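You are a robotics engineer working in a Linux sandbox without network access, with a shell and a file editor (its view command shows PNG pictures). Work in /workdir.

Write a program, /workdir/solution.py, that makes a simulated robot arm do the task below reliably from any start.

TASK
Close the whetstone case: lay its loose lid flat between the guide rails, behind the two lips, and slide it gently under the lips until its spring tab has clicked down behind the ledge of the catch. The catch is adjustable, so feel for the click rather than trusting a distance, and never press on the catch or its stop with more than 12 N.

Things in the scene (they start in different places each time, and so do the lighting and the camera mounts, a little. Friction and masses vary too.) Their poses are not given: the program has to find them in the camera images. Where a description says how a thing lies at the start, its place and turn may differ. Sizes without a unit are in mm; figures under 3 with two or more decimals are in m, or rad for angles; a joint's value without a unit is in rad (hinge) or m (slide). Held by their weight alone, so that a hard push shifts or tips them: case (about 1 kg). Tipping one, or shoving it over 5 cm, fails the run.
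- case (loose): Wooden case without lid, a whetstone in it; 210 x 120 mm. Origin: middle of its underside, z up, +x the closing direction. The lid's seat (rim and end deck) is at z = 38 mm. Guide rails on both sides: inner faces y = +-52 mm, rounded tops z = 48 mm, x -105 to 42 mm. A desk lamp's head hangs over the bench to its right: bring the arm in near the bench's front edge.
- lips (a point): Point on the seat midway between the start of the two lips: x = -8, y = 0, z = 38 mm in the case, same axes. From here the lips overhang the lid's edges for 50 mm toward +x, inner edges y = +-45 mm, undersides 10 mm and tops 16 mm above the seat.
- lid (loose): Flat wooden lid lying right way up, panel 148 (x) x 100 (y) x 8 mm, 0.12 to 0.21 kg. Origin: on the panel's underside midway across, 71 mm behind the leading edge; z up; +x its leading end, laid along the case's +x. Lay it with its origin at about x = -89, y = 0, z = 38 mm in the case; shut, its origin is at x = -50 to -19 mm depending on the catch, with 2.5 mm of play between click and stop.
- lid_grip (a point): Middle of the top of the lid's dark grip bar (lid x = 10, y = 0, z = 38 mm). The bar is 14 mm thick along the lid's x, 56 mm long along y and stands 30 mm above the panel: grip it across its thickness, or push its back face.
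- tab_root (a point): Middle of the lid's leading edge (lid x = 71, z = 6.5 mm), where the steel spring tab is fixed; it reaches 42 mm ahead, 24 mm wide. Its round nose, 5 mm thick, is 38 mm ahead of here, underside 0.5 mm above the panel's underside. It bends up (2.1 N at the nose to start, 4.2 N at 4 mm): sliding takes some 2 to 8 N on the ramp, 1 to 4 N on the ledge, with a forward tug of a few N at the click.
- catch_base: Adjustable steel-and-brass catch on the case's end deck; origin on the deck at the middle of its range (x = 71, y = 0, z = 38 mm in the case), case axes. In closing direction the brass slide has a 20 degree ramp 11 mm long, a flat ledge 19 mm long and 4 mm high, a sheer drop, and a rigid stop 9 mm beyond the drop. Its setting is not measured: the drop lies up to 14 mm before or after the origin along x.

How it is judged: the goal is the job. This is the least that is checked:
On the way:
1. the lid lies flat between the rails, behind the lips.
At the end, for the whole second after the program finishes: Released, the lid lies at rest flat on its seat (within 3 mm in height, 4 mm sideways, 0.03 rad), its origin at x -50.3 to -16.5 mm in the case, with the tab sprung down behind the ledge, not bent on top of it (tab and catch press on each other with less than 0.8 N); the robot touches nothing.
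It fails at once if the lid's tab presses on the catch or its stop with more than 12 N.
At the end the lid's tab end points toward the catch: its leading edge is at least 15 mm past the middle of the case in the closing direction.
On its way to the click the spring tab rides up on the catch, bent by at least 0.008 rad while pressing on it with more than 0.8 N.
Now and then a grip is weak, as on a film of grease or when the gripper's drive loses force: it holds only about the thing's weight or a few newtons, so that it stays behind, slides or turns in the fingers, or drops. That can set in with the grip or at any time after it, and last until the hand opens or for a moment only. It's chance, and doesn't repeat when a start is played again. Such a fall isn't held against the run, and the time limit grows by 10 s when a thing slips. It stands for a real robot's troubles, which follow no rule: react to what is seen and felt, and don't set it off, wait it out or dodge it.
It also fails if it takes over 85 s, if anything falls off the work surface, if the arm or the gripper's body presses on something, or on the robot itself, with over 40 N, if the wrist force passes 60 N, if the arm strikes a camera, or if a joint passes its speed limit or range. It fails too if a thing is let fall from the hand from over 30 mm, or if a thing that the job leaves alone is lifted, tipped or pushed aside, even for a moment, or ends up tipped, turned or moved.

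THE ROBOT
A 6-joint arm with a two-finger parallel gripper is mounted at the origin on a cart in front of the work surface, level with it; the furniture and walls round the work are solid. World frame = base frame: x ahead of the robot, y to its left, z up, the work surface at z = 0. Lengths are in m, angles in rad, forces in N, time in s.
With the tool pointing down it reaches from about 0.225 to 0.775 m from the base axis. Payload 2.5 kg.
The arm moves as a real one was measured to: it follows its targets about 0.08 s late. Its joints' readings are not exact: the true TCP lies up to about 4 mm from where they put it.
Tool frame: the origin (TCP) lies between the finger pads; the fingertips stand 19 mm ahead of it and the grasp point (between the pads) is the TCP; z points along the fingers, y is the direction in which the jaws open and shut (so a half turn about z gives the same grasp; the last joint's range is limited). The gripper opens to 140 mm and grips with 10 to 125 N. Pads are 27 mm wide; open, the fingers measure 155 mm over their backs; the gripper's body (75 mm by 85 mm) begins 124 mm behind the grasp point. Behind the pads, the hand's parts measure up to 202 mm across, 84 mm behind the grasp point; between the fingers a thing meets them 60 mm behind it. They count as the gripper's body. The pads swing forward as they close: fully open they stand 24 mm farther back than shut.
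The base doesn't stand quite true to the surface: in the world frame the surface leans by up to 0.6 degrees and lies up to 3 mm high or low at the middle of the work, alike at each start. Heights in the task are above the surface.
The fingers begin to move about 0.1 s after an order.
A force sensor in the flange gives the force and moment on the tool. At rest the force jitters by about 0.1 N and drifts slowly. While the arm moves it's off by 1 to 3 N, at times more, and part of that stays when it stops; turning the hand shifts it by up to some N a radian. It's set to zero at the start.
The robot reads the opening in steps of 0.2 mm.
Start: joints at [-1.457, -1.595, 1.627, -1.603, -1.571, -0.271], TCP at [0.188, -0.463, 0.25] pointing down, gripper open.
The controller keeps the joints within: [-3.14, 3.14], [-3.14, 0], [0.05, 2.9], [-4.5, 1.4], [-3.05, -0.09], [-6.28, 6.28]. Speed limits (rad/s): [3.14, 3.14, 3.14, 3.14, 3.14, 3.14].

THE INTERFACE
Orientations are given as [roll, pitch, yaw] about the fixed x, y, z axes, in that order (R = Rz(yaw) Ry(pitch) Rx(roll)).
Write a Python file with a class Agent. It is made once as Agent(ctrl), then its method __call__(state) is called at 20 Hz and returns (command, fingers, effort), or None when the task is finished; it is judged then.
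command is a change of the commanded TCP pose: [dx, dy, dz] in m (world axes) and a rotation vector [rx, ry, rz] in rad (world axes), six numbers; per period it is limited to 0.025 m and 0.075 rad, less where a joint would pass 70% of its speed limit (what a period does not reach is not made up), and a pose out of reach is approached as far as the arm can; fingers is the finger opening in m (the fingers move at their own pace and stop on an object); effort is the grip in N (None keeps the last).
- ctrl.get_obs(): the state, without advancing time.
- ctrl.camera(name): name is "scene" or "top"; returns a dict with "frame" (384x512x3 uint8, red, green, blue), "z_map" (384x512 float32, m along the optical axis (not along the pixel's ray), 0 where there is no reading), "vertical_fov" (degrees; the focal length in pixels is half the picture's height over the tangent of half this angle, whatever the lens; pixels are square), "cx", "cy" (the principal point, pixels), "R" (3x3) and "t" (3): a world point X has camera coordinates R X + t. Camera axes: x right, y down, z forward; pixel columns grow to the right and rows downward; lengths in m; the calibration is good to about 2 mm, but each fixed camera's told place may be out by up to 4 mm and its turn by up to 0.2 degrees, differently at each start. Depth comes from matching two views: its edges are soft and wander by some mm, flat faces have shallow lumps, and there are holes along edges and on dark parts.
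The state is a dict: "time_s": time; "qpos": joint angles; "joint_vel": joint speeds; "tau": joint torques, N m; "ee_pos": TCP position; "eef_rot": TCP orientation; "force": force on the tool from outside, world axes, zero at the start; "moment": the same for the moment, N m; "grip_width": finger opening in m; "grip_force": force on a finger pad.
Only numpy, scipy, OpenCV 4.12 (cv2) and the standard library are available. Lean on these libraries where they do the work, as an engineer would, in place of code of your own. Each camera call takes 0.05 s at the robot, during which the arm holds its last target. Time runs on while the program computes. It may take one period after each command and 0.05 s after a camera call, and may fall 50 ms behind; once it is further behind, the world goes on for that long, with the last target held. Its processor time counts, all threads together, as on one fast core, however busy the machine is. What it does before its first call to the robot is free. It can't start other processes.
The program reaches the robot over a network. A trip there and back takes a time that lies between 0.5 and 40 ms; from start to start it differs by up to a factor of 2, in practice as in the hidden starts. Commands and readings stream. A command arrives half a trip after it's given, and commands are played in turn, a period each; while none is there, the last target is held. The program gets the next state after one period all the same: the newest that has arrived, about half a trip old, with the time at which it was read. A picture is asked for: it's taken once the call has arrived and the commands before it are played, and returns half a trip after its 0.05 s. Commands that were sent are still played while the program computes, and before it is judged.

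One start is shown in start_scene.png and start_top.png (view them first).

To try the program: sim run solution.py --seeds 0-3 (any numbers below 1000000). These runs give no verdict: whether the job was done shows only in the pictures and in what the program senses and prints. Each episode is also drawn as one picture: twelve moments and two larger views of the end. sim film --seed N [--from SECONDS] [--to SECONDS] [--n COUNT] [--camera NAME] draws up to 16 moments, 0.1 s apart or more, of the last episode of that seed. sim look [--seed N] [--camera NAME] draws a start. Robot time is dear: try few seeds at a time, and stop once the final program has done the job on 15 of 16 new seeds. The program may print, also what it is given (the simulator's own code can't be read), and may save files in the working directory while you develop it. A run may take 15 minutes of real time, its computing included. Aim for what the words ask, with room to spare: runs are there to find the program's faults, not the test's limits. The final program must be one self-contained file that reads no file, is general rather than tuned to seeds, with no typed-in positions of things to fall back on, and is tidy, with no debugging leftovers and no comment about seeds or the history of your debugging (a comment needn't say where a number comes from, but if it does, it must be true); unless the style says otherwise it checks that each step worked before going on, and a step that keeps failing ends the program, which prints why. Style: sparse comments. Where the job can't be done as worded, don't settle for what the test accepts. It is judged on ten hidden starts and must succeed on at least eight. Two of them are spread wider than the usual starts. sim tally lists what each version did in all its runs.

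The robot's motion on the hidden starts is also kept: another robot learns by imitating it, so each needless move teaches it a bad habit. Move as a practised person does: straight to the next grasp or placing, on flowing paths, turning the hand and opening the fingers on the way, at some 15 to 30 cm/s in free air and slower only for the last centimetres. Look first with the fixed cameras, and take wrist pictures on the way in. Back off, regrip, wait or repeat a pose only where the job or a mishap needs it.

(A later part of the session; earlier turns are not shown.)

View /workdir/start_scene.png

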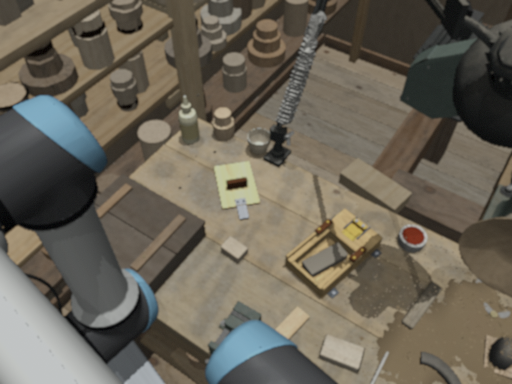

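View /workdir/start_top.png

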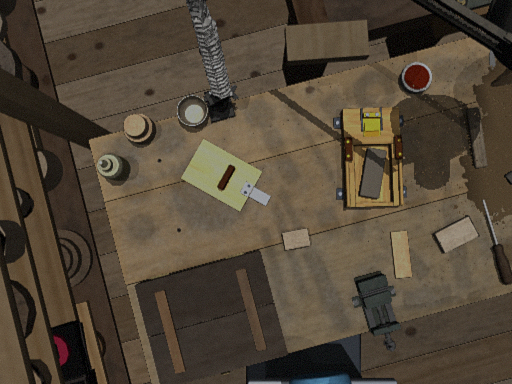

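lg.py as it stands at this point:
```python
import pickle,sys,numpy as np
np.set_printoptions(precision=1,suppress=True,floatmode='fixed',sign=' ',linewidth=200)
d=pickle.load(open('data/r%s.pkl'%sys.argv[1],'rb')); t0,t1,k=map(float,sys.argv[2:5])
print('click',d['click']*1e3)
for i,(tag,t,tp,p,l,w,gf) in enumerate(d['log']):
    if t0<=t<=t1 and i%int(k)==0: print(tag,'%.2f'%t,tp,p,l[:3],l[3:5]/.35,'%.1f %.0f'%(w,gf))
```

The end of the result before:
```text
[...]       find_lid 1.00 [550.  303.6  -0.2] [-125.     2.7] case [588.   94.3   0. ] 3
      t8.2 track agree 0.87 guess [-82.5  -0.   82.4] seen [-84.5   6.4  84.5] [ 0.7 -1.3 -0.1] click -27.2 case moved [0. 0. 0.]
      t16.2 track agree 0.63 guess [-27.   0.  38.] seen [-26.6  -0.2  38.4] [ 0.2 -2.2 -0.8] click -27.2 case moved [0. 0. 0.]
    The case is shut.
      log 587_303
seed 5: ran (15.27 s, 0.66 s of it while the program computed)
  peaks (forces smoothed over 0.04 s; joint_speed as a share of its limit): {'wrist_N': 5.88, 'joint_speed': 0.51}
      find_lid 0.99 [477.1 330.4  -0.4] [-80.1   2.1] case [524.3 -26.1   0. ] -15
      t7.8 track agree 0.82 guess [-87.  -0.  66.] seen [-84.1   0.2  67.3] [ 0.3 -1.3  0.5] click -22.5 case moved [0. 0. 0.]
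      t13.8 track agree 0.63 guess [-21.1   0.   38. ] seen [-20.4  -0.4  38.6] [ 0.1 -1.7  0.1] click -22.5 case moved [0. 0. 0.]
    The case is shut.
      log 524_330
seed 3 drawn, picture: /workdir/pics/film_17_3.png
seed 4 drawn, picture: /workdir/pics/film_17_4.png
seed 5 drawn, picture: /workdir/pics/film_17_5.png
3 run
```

```bash
cd /workdir; python3 lg.py 646_254 7 20 1; python3 lg.py 587_303 8 20 3
```

View /workdir/pics/film_17_4.png

```text
click -32.75
carry 7.02 [-89.1   5.8  72.2] [-95.4  23.4  76.6] [ 4.3 -1.8  0.7] [-0.3 -0.2] 11.0 61
carry 7.07 [-88.0   2.8  70.2] [-92.9  16.1  75.3] [ 3.8 -1.9  1.0] [-0.4 -0.2] 11.0 61
carry 7.12 [-87.4   1.1  68.5] [-90.8  10.2  73.7] [ 4.3 -0.9 -0.9] [-0.4 -0.3] 11.0 61
carry 7.17 [-87.1   0.3  67.2] [-89.2   5.8  71.8] [ 3.2 -2.0 -0.5] [-0.4 -0.3] 11.0 61
carry 7.22 [-87.0   0.0  66.4] [-88.2   2.9  69.9] [ 3.8 -1.4 -0.9] [-0.4 -0.2] 11.0 61
carry 7.27 [-87.0  -0.0  66.1] [-87.6   1.1  68.3] [ 3.2 -1.6 -0.4] [-0.3 -0.2] 11.0 61
carry 7.32 [-87.0  -0.0  66.0] [-87.4   0.3  67.0] [ 2.6 -1.3 -0.6] [-0.2 -0.1] 11.0 61
carry 7.37 [-87.0  -0.0  66.0] [-87.2   0.0  66.3] [ 3.0 -1.0 -0.3] [-0.1 -0.1] 11.0 61
carry 7.42 [-87.0  -0.0  66.0] [-87.2  -0.1  65.9] [ 2.6 -0.9 -0.4] [-0.0 -0.1] 11.0 61
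carry 7.47 [-87.0  -0.0  66.0] [-87.2  -0.0  65.8] [ 2.6 -0.9 -0.3] [-0.0 -0.1] 11.0 61
lay 7.52 [-84.1   0.2  65.8] [-84.3   0.2  65.8] [ 0.1 -0.1  0.0] [ 0.0 -0.0] 11.0 61
lay 7.72 [-84.3   0.2  65.2] [-84.2   0.2  65.8] [-0.0 -0.3  0.2] [ 0.0 -0.0] 11.0 61
lay 7.78 [-84.8   0.2  63.9] [-84.2   0.2  65.8] [ 0.2 -0.5  0.1] [ 0.0 -0.0] 11.0 61
lay 7.83 [-85.3   0.1  62.2] [-84.3   0.2  65.5] [ 0.2 -0.3  0.6] [-0.0 -0.0] 11.0 61
lay 7.88 [-85.9   0.1  60.3] [-84.5   0.2  64.8] [ 0.5 -0.3  1.0] [ 0.0 -0.0] 11.0 61
lay 7.92 [-86.4   0.0  58.5] [-84.9   0.2  63.5] [ 0.3 -0.4  1.0] [ 0.0 -0.1] 11.0 61
lay 7.97 [-86.8   0.0  57.0] [-85.5   0.1  61.8] [ 0.3  0.4  0.2] [ 0.0 -0.0] 11.0 61
lay 8.03 [-87.0   0.0  55.8] [-86.1   0.1  60.0] [ 0.1  0.0  1.4] [ 0.0  0.0] 11.0 61
lay 8.07 [-87.0  -0.0  54.7] [-86.6   0.0  58.3] [ 0.6 -0.3  0.5] [-0.0  0.1] 11.0 61
lay 8.12 [-87.0  -0.0  53.7] [-86.9   0.0  56.9] [ 0.5 -0.6  0.7] [-0.0  0.0] 11.0 61
lay 8.18 [-87.0  -0.0  52.7] [-87.1   0.0  55.6] [ 0.6 -0.6 -0.2] [ 0.0  0.0] 11.0 61
lay 8.22 [-87.0  -0.0  51.7] [-87.2  -0.0  54.5] [ 0.3 -0.2 -0.1] [ 0.0 -0.0] 11.0 61
lay 8.28 [-87.0  -0.0  50.7] [-87.2  -0.0  53.5] [ 0.0  0.1  0.4] [ 0.0 -0.0] 11.0 61
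lay 8.32 [-87.0  -0.0  49.7] [-87.2  -0.0  52.5] [ 0.5 -0.4  0.3] [-0.0 -0.0] 11.0 61
lay 8.38 [-87.0  -0.0  48.7] [-87.2  -0.0  51.5] [ 0.6 -0.4  0.4] [-0.0 -0.0] 11.0 61
lay 8.43 [-87.0  -0.0  47.7] [-87.1   0.0  50.5] [ 0.8 -0.7  0.5] [-0.0  0.0] 11.0 61
lay 8.47 [-87.0  -0.0  46.7] [-87.2  -0.0  49.5] [ 0.3 -0.3  0.5] [ 0.0  0.0] 11.0 61
lay 8.53 [-87.0  -0.0  45.7] [-87.2   0.0  48.5] [ 0.6 -0.0 -0.0] [ 0.0  0.0] 11.0 61
lay 8.57 [-87.0  -0.0  44.7] [-87.2  -0.0  47.5] [ 0.9  0.1 -0.0] [ 0.0 -0.0] 11.0 61
lay 8.62 [-87.0  -0.0  43.8] [-87.2  -0.0  46.5] [ 0.5  0.4  0.1] [ 0.1 -0.0] 11.0 61
lay 8.68 [-87.0  -0.0  43.1] [-87.2  -0.0  45.5] [ 0.5  0.4  0.3] [ 0.0 -0.0] 11.0 61
lay 8.72 [-87.0  -0.0  42.6] [-87.2  -0.0  44.5] [ 0.6  0.4  0.2] [ 0.0 -0.0] 11.0 61
lay 8.78 [-87.0  -0.0  42.2] [-87.2  -0.0  43.6] [ 0.0  0.7  0.2] [ 0.0  0.0] 11.0 61
lay 8.82 [-87.0  -0.0  41.9] [-87.2   0.0  42.9] [-0.1  0.3  0.0] [ 0.0 -0.0] 11.0 61
lay 8.88 [-87.0  -0.0  41.5] [-87.2  -0.0  42.4] [ 0.2 -0.1  0.3] [ 0.0  0.0] 11.0 61
lay 8.93 [-87.0  -0.0  41.2] [-87.2  -0.0  42.0] [ 0.3  0.1  0.2] [ 0.0  0.0] 11.0 61
lay 8.97 [-87.0  -0.0  40.8] [-87.2  -0.0  41.6] [ 0.6  0.3  0.6] [ 0.0 -0.0] 11.0 61
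lay 9.03 [-87.0  -0.0  40.5] [-87.2  -0.0  41.3] [ 0.6  0.4  0.3] [ 0.0 -0.0] 11.0 61
lay 9.07 [-87.0  -0.0  40.1] [-87.2   0.0  40.9] [ 0.4  0.7  0.2] [ 0.0 -0.0] 11.0 61
lay 9.12 [-87.0  -0.0  39.8] [-87.2   0.0  40.6] [ 0.5  0.1  0.3] [ 0.0 -0.0] 11.0 61
lay 9.18 [-87.0  -0.0  39.4] [-87.2   0.0  40.3] [ 0.3  0.2  0.6] [ 0.0 -0.0] 11.0 61
lay 9.22 [-87.0  -0.0  39.1] [-87.2   0.0  39.9] [ 0.3  0.3  0.3] [-0.0  0.0] 11.0 61
lay 9.28 [-87.0  -0.0  38.7] [-87.2   0.0  39.6] [-0.0 -0.2  0.3] [-0.0 -0.0] 11.0 61
lay 9.32 [-87.0  -0.0  38.4] [-87.2   0.0  39.2] [-0.1 -0.0  0.5] [-0.0 -0.0] 11.0 61
lay 9.38 [-87.0  -0.0  38.0] [-87.2   0.0  38.9] [-0.2  0.2  0.3] [-0.0  0.0] 11.0 61
lay 9.43 [-87.0  -0.0  37.7] [-87.1   0.0  38.5] [-0.2 -0.0  0.5] [-0.0  0.0] 11.0 61
lay 9.47 [-87.0  -0.0  37.3] [-87.2   0.0  38.2] [ 0.1 -0.3  0.4] [ 0.0 -0.0] 11.0 61
lay 9.53 [-87.0  -0.0  37.0] [-87.2   0.0  37.8] [ 0.2 -0.2  0.6] [-0.0  0.0] 11.0 61
lay 9.57 [-87.0  -0.0  36.6] [-87.2   0.0  37.4] [ 0.3  0.0  0.7] [ 0.0 -0.0] 11.0 61
lay 9.62 [-87.0   0.0  37.3] [-87.1   0.0  37.2] [-0.5  1.1  4.4] [ 0.4  1.0] 11.0 61
slide 9.68 [-86.7  -0.0  37.9] [-87.0   0.1  37.0] [-1.4  1.0  8.0] [ 0.4  2.2] 11.0 61
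slide 9.72 [-86.1   0.0  37.9] [-87.0   0.1  37.1] [-0.8  0.2  4.5] [-0.3  1.2] 11.0 61
slide 9.78 [-85.2   0.0  37.9] [-87.0  -0.0  37.4] [ 0.1  0.1  0.6] [ 0.0  0.1] 11.0 61
slide 9.82 [-84.0   0.0  37.9] [-86.7   0.0  37.7] [ 0.2  0.1  0.4] [-0.0  0.1] 11.0 61
slide 9.88 [-82.5   0.0  37.9] [-86.0   0.0  37.8] [-0.1 -0.1  0.4] [-0.0  0.1] 11.0 61
slide 9.93 [-80.7   0.0  37.9] [-85.1   0.0  37.8] [ 0.4 -0.0  0.7] [-0.0  0.1] 11.0 61
slide 9.97 [-79.0   0.0  37.9] [-83.9   0.0  37.8] [-0.1  0.0  0.2] [-0.0  0.1] 11.0 61
slide 10.03 [-77.2   0.0  37.9] [-82.4   0.0  37.8] [-0.0  0.5  0.4] [ 0.0  0.0] 11.0 61
slide 10.07 [-75.5  -0.0  37.9] [-80.7   0.0  37.8] [ 0.3  0.9 -0.0] [ 0.0  0.1] 11.0 61
slide 10.12 [-73.7   0.0  37.9] [-79.0   0.0  37.8] [ 0.1  0.4  0.2] [-0.0 -0.0] 11.0 61
slide 10.18 [-72.0   0.0  37.9] [-77.2  -0.0  37.8] [ 0.2 -0.2  0.5] [ 0.0 -0.0] 11.0 61
slide 10.22 [-70.2   0.0  37.9] [-75.5   0.0  37.8] [ 0.6 -0.3  0.4] [ 0.0  0.0] 11.0 61
slide 10.28 [-68.5   0.0  37.9] [-73.7   0.0  37.8] [ 0.8 -0.6  0.1] [ 0.0 -0.0] 11.0 61
slide 10.32 [-66.7  -0.0  37.9] [-72.0   0.0  37.8] [-0.3 -0.5 -0.1] [-0.0 -0.0] 11.0 61
slide 10.38 [-65.0   0.0  37.9] [-70.2  -0.0  37.8] [-0.2  0.0 -0.2] [-0.0 -0.0] 11.0 61
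slide 10.43 [-63.2   0.0  37.9] [-68.5  -0.0  37.8] [-0.7 -0.5 -0.2] [ 0.0  0.0] 11.0 61
slide 10.47 [-61.5  -0.0  37.9] [-66.7  -0.0  37.8] [-0.6 -0.5 -0.1] [-0.0  0.0] 11.0 61
slide 10.53 [-59.7   0.0  37.9] [-65.0   0.0  37.8] [-0.3  0.2  0.3] [ 0.0  0.0] 11.0 61
slide 10.57 [-58.0   0.0  37.9] [-63.2   0.0  37.8] [-0.2  0.3 -0.0] [-0.0  0.0] 11.0 61
slide 10.62 [-56.2   0.0  37.9] [-61.5  -0.0  37.8] [-0.5 -0.3  0.5] [-0.0  0.4] 11.0 61
slide 10.68 [-54.5   0.0  37.9] [-59.7   0.0  37.9] [-1.7 -0.3  2.1] [ 0.0  1.0] 11.0 61
slide 10.72 [-52.7   0.0  37.9] [-57.9   0.0  37.9] [-1.0 -0.0  2.1] [ 0.0  1.1] 11.0 61
slide 10.78 [-51.0  -0.0  37.9] [-56.2   0.0  38.0] [-2.0 -0.0  2.7] [ 0.0  1.1] 11.0 61
slide 10.82 [-49.2   0.0  37.9] [-54.3   0.0  38.0] [-1.7  0.2  3.8] [ 0.0  0.6] 11.0 61
slide 10.88 [-47.5   0.0  37.9] [-52.5   0.0  38.0] [-0.3 -0.2  3.4] [-0.0 -0.1] 11.0 61
slide 10.93 [-45.7  -0.0  37.9] [-50.7  -0.0  38.1] [-0.9  0.1  3.8] [ 0.0 -0.1] 11.0 61
slide 10.97 [-44.1  -0.0  37.9] [-49.0   0.0  38.1] [-0.2  0.1  3.0] [ 0.0 -0.1] 11.0 61
slide 11.03 [-42.8  -0.0  37.9] [-47.2  -0.0  38.1] [-0.4 -0.1  3.3] [ 0.0 -0.1] 11.0 61
slide 11.07 [-41.6   0.0  37.9] [-45.5  -0.0  38.1] [-0.4  0.2  2.6] [ 0.0 -0.2] 11.0 61
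slide 11.12 [-40.6   0.0  37.9] [-44.0  -0.0  38.1] [-0.1  0.5  2.9] [ 0.0 -0.2] 11.0 61
slide 11.18 [-39.7  -0.0  37.9] [-42.6  -0.0  38.1] [-0.3  0.1  3.0] [ 0.0 -0.2] 11.0 61
slide 11.22 [-39.0   0.0  37.9] [-41.4  -0.0  38.1] [-0.6 -0.1  3.6] [ 0.0 -0.2] 11.0 61
slide 11.28 [-38.4   0.0  37.9] [-40.4  -0.0  38.1] [-0.6 -0.0  2.8] [ 0.0 -0.2] 11.0 61
slide 11.32 [-37.8  -0.0  37.9] [-39.6  -0.0  38.1] [-0.5 -0.3  2.4] [ 0.0 -0.2] 11.0 61
slide 11.38 [-37.4  -0.0  37.9] [-38.9  -0.0  38.1] [-0.5  0.3  3.1] [-0.0 -0.2] 11.0 61
slide 11.43 [-36.9  -0.0  37.9] [-38.2  -0.0  38.1] [-0.6 -0.1  2.8] [ 0.0 -0.2] 11.0 61
slide 11.47 [-36.5  -0.0  37.9] [-37.7  -0.0  38.1] [-1.0  0.1  2.6] [-0.0 -0.2] 11.0 61
slide 11.53 [-36.0   0.0  37.9] [-37.2  -0.0  38.1] [-0.7  0.0  2.8] [ 0.0 -0.1] 11.0 61
slide 11.57 [-35.6  -0.0  37.9] [-36.8   0.0  38.1] [-1.1  0.1  3.0] [ 0.0 -0.1] 11.0 61
slide 11.62 [-35.1   0.0  37.9] [-36.3   0.0  38.1] [-0.9  0.3  2.8] [ 0.0 -0.1] 11.0 61
slide 11.68 [-34.7   0.0  37.9] [-35.9  -0.0  38.1] [-0.8 -0.3  3.0] [-0.0 -0.1] 11.0 61
slide 11.72 [-34.2   0.0  37.9] [-35.4  -0.0  38.1] [-0.8 -0.0  3.2] [ 0.0 -0.1] 11.0 61
slide 11.78 [-33.8   0.0  37.9] [-34.9   0.0  38.1] [-0.5 -0.2  3.0] [ 0.0 -0.4] 11.0 61
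slide 11.82 [-33.3  -0.0  37.9] [-34.5   0.0  38.1] [ 0.0 -0.2  2.7] [-0.0 -0.8] 11.0 61
slide 11.88 [-32.9   0.0  37.9] [-33.9  -0.0  38.1] [ 0.8 -0.0  2.7] [ 0.0 -1.4] 11.0 61
slide 11.93 [-32.4  -0.0  37.9] [-33.4  -0.0  38.2] [ 1.6  0.3  2.1] [-0.0 -2.0] 11.0 61
slide 11.97 [-32.0   0.0  37.9] [-32.9  -0.0  38.2] [ 2.0  0.1  1.5] [-0.0 -2.2] 11.0 61
slide 12.03 [-31.5   0.0  37.9] [-32.6  -0.0  38.1] [ 1.4 -0.1  0.9] [ 0.0 -1.6] 11.0 61
slide 12.07 [-31.1   0.0  37.9] [-32.3  -0.0  38.0] [ 1.0 -0.3  0.1] [ 0.0 -0.7] 11.0 61
slide 12.12 [-30.7   0.0  37.9] [-32.0  -0.0  37.9] [ 0.0  0.1 -0.1] [ 0.0  0.0] 11.0 61
slide 12.18 [-30.7   0.0  37.9] [-31.6  -0.0  37.8] [ 0.5  0.3  0.3] [ 0.0 -0.0] 11.0 61
slide 12.22 [-30.7   0.0  37.9] [-31.2  -0.0  37.8] [ 0.0  0.1  0.2] [-0.0 -0.0] 11.0 61
release 12.28 [-30.7   0.0  37.9] [-31.0  -0.0  37.8] [ 0.4  0.1  0.1] [ 0.0 -0.1] 11.0 61
release 12.32 [-30.7   0.0  37.9] [-30.9  -0.0  37.8] [ 0.6 -0.0 -0.1] [ 0.0 -0.0] 11.0 61
release 12.38 [-30.7   0.0  37.9] [-30.9  -0.0  37.8] [ 0.1 -0.1  0.0] [ 0.0 -0.0] 11.0 61
release 12.43 [-30.7   0.0  37.9] [-30.9  -0.0  37.7] [ 0.1 -0.3  1.4] [-0.0  0.1] 15.2 0
release 12.47 [-30.7   0.0  38.2] [-30.8   0.0  37.9] [ 0.1 -0.1  1.7] [ 0.0 -0.0] 27.1 0
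release 12.53 [-30.7   0.0  39.5] [-30.8   0.0  37.9] [-0.0  0.1  1.7] [ 0.1 -0.0] 38.6 0
release 12.57 [-30.7   0.0  42.5] [-30.8   0.0  38.0] [ 0.4  0.3  1.7] [ 0.0 -0.0] 40.0 0
release 12.62 [-30.7   0.0  48.1] [-30.8  -0.0  38.5] [ 0.4 -0.4  1.0] [ 0.0 -0.1] 40.0 0
release 12.68 [-30.7   0.0  56.5] [-31.0  -0.0  40.1] [ 0.5  0.1  0.7] [-0.0 -0.0] 40.0 0
release 12.72 [-30.7   0.0  67.5] [-31.1  -0.0  43.5] [ 0.6  0.6  0.7] [-0.0 -0.0] 40.0 0
release 12.78 [-30.7   0.0  80.1] [-31.2  -0.0  49.4] [ 0.5  0.1  0.5] [ 0.0 -0.0] 40.0 0
release 12.82 [-30.7   0.0  93.0] [-31.1  -0.0  57.9] [ 0.4 -0.2  0.0] [ 0.0 -0.0] 40.0 0
release 12.88 [-30.7   0.0 104.7] [-31.0  -0.0  68.8] [ 0.4 -0.2  0.7] [ 0.0  0.0] 40.0 0
release 12.93 [-30.7   0.0 114.2] [-30.8  -0.0  81.2] [ 1.5  0.6  0.5] [ 0.0  0.0] 40.0 0
release 12.97 [-30.7   0.0 121.0] [-30.6  -0.0  93.8] [ 0.8  1.0  2.0] [ 0.0 -0.0] 40.0 0
release 13.03 [-30.7   0.0 125.1] [-30.4  -0.0 105.2] [ 1.1  0.5  3.7] [ 0.1  0.0] 40.0 0
release 13.07 [-30.7   0.0 127.2] [-30.3  -0.0 114.4] [ 0.6 -1.0  3.5] [ 0.1 -0.0] 40.0 0
release 13.12 [-30.7   0.0 127.8] [-30.3  -0.0 121.0] [ 0.1 -1.1  3.9] [ 0.0 -0.0] 40.0 0
release 13.18 [-30.7   0.0 127.9] [-30.3   0.0 125.1] [ 0.8  0.2  2.8] [ 0.0 -0.0] 40.0 0
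click -27.25
carry 8.07 [-82.5  -0.0  82.4] [-82.7   0.0  82.3] [ 6.2  4.6 -0.5] [ 0.4 -0.5] 11.3 60
lay 8.38 [-84.1   6.0  81.7] [-84.4   6.5  82.2] [ 0.3  0.3 -0.1] [-0.0 -0.0] 11.3 60
lay 8.53 [-83.3   3.0  77.6] [-84.2   5.9  81.5] [-0.3  0.1 -0.0] [ 0.1  0.0] 11.3 60
lay 8.68 [-82.6   0.3  73.2] [-83.4   3.1  77.6] [ 0.1 -0.8  0.2] [-0.1 -0.0] 11.3 60
lay 8.82 [-82.5   0.0  70.0] [-82.8   0.5  73.1] [-0.3 -1.1  0.1] [-0.2  0.1] 11.3 60
lay 8.97 [-82.5   0.0  69.0] [-82.4   0.1  70.2] [-0.0 -0.9  8.8] [ 1.2  2.1] 11.3 61
lay 9.12 [-82.5   0.0  72.0] [-82.3   0.1  69.5] [-0.4 -0.8  9.8] [ 1.4  2.6] 11.3 61
lay 9.28 [-82.5   0.0  74.0] [-82.6   0.1  71.8] [-0.2 -1.0  0.3] [-0.1  0.0] 11.3 60
lay 9.43 [-81.7  -0.7  73.5] [-82.6  -0.0  73.8] [-0.4 -0.3  0.6] [-0.1  0.1] 11.3 60
lay 9.57 [-81.3  -1.0  70.8] [-81.8  -0.6  73.3] [-0.3 -1.0  0.9] [-0.1  0.0] 11.3 60
lay 9.72 [-81.3  -1.0  68.8] [-81.4  -1.0  70.8] [-0.1 -0.6  3.1] [ 0.3  0.8] 11.3 60
lay 9.88 [-81.3  -1.0  70.3] [-81.2  -1.0  68.8] [ 2.1 -0.4  0.6] [ 0.1 -2.1] 11.3 60
lay 10.03 [-81.3  -1.0  73.7] [-81.3  -1.0  70.3] [ 1.2 -0.8 -0.4] [-0.2 -1.8] 11.3 60
lay 10.18 [-80.9  -1.3  73.6] [-81.4  -1.0  73.4] [-0.3 -0.7  0.7] [-0.1  0.0] 11.3 60
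lay 10.32 [-80.1  -2.0  71.6] [-81.0  -1.3  73.5] [-0.4 -0.5  0.1] [-0.0  0.1] 11.3 60
lay 10.47 [-80.1  -2.0  68.6] [-80.3  -2.0  71.5] [-0.7 -0.6  0.8] [-0.1 -0.0] 11.3 60
lay 10.62 [-80.1  -2.0  65.6] [-80.2  -2.0  68.5] [-0.5 -0.5  0.4] [-0.1  0.1] 11.3 60
lay 10.78 [-80.1  -2.0  62.6] [-80.3  -2.0  65.5] [-0.7 -0.8  0.1] [-0.1  0.1] 11.3 60
lay 10.93 [-80.1  -2.0  59.6] [-80.3  -2.0  62.5] [-0.3  0.0  0.1] [-0.0  0.0] 11.3 60
lay 11.07 [-80.1  -2.0  56.6] [-80.3  -2.0  59.5] [-0.1 -0.1  0.7] [-0.1 -0.0] 11.3 60
lay 11.22 [-80.1  -2.0  53.6] [-80.3  -2.0  56.5] [-0.7 -0.3  1.0] [-0.0  0.0] 11.3 60
lay 11.38 [-80.1  -2.0  50.6] [-80.2  -2.0  53.5] [-1.0  0.3  0.8] [-0.1  0.0] 11.3 60
lay 11.53 [-80.1  -2.0  47.6] [-80.3  -2.0  50.5] [-0.3 -0.3 -0.2] [-0.1  0.0] 11.3 60
lay 11.68 [-80.1  -2.0  44.6] [-80.3  -2.0  47.5] [ 0.4 -0.4  0.0] [-0.0 -0.0] 11.3 60
lay 11.82 [-80.1  -2.0  42.5] [-80.3  -2.0  44.5] [ 0.1 -0.4  0.5] [-0.1 -0.0] 11.3 60
lay 11.97 [-80.1  -2.0  41.5] [-80.3  -2.0  42.4] [ 0.5 -0.4  0.1] [-0.1  0.0] 11.3 60
lay 12.12 [-80.1  -2.0  40.4] [-80.3  -2.0  41.3] [ 0.0 -0.1  0.1] [-0.0 -0.0] 11.3 60
lay 12.28 [-80.1  -2.0  39.4] [-80.3  -2.0  40.3] [ 0.4 -0.1  0.2] [-0.0 -0.0] 11.3 60
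lay 12.43 [-80.1  -2.0  38.3] [-80.3  -2.0  39.2] [ 0.0  0.2  0.3] [ 0.0 -0.0] 11.3 60
lay 12.57 [-80.1  -2.0  37.3] [-80.3  -2.0  38.2] [ 0.3  0.1  0.5] [ 0.1  0.0] 11.3 60
slide 12.72 [-79.8  -2.0  38.4] [-80.1  -1.8  37.4] [-2.6  2.6 10.4] [ 1.4  3.1] 11.3 61
slide 12.88 [-77.1  -2.0  38.4] [-79.8  -1.9  38.2] [-0.3 -0.0  0.6] [ 0.1  0.2] 11.3 60
slide 13.03 [-72.1  -2.0  38.4] [-77.3  -1.9  38.3] [-0.8  0.0  0.6] [ 0.3  0.2] 11.3 60
slide 13.18 [-66.9  -2.0  38.4] [-72.4  -1.9  38.3] [-0.3  0.3 -0.0] [ 0.5  0.2] 11.3 60
slide 13.32 [-61.6  -2.0  38.4] [-67.2  -1.9  38.3] [-0.9  0.8  1.0] [ 0.6  0.2] 11.3 60
slide 13.47 [-56.4  -2.0  38.4] [-61.9  -1.9  38.3] [-0.3  0.4  0.2] [ 0.6  0.2] 11.3 60
slide 13.62 [-51.1  -2.0  38.4] [-56.7  -1.9  38.3] [-0.7  1.0 -0.0] [ 0.6  0.3] 11.3 60
slide 13.78 [-45.8  -2.0  38.4] [-51.4  -1.8  38.4] [-3.1  0.5  3.3] [ 0.8  1.6] 11.3 60
slide 13.93 [-40.6  -2.0  38.4] [-45.9  -1.8  38.5] [-1.1  0.6  3.8] [ 0.9  0.4] 11.3 60
slide 14.07 [-36.3  -1.9  38.4] [-40.7  -1.8  38.6] [-0.9  1.0  4.4] [ 0.8  0.7] 11.3 61
slide 14.22 [-33.6  -1.9  38.4] [-36.4  -1.8  38.6] [-1.3  0.9  4.4] [ 0.9  0.8] 11.3 61
slide 14.38 [-32.0  -1.9  38.4] [-33.6  -1.8  38.6] [-1.7  0.8  4.8] [ 0.9  0.8] 11.3 61
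slide 14.53 [-30.6  -1.9  38.4] [-31.9  -1.8  38.6] [-1.5  0.8  5.0] [ 0.8  0.8] 11.3 61
slide 14.68 [-29.3  -1.9  38.4] [-30.6  -1.8  38.6] [-1.7  1.1  5.0] [ 0.7  0.8] 11.3 61
slide 14.82 [-27.9  -1.9  38.4] [-29.1  -1.8  38.6] [-0.5  0.1  4.8] [ 0.7 -0.0] 11.3 61
slide 14.97 [-26.6  -1.9  38.4] [-27.6  -1.8  38.7] [ 1.2 -0.1  2.6] [ 0.6 -1.3] 11.3 60
slide 15.12 [-25.9  -1.9  38.4] [-26.7  -1.8  38.3] [-0.5 -0.4  0.5] [ 0.4  0.5] 11.3 60
release 15.28 [-25.9  -1.9  38.4] [-26.1  -1.7  38.3] [-0.6 -0.6  1.0] [ 0.5  0.5] 11.3 60
release 15.43 [-25.9  -1.9  38.7] [-26.0  -1.8  38.4] [-0.3 -0.7  2.3] [-0.1  0.0] 25.3 0
release 15.57 [-25.9  -1.9  48.6] [-26.0  -1.9  38.9] [-0.3 -0.7  1.7] [-0.1  0.0] 40.0 0
release 15.72 [-25.9  -1.9  80.6] [-26.4  -1.8  48.8] [-0.0 -1.0  0.8] [-0.0  0.0] 40.0 0
release 15.88 [-25.9  -1.9 114.7] [-26.1  -1.9  79.6] [ 0.9 -1.3  2.3] [-0.1 -0.0] 40.0 0
release 16.02 [-25.9  -1.9 127.6] [-25.5  -1.9 113.5] [-0.9 -1.2  2.4] [-0.0  0.0] 40.0 0
```

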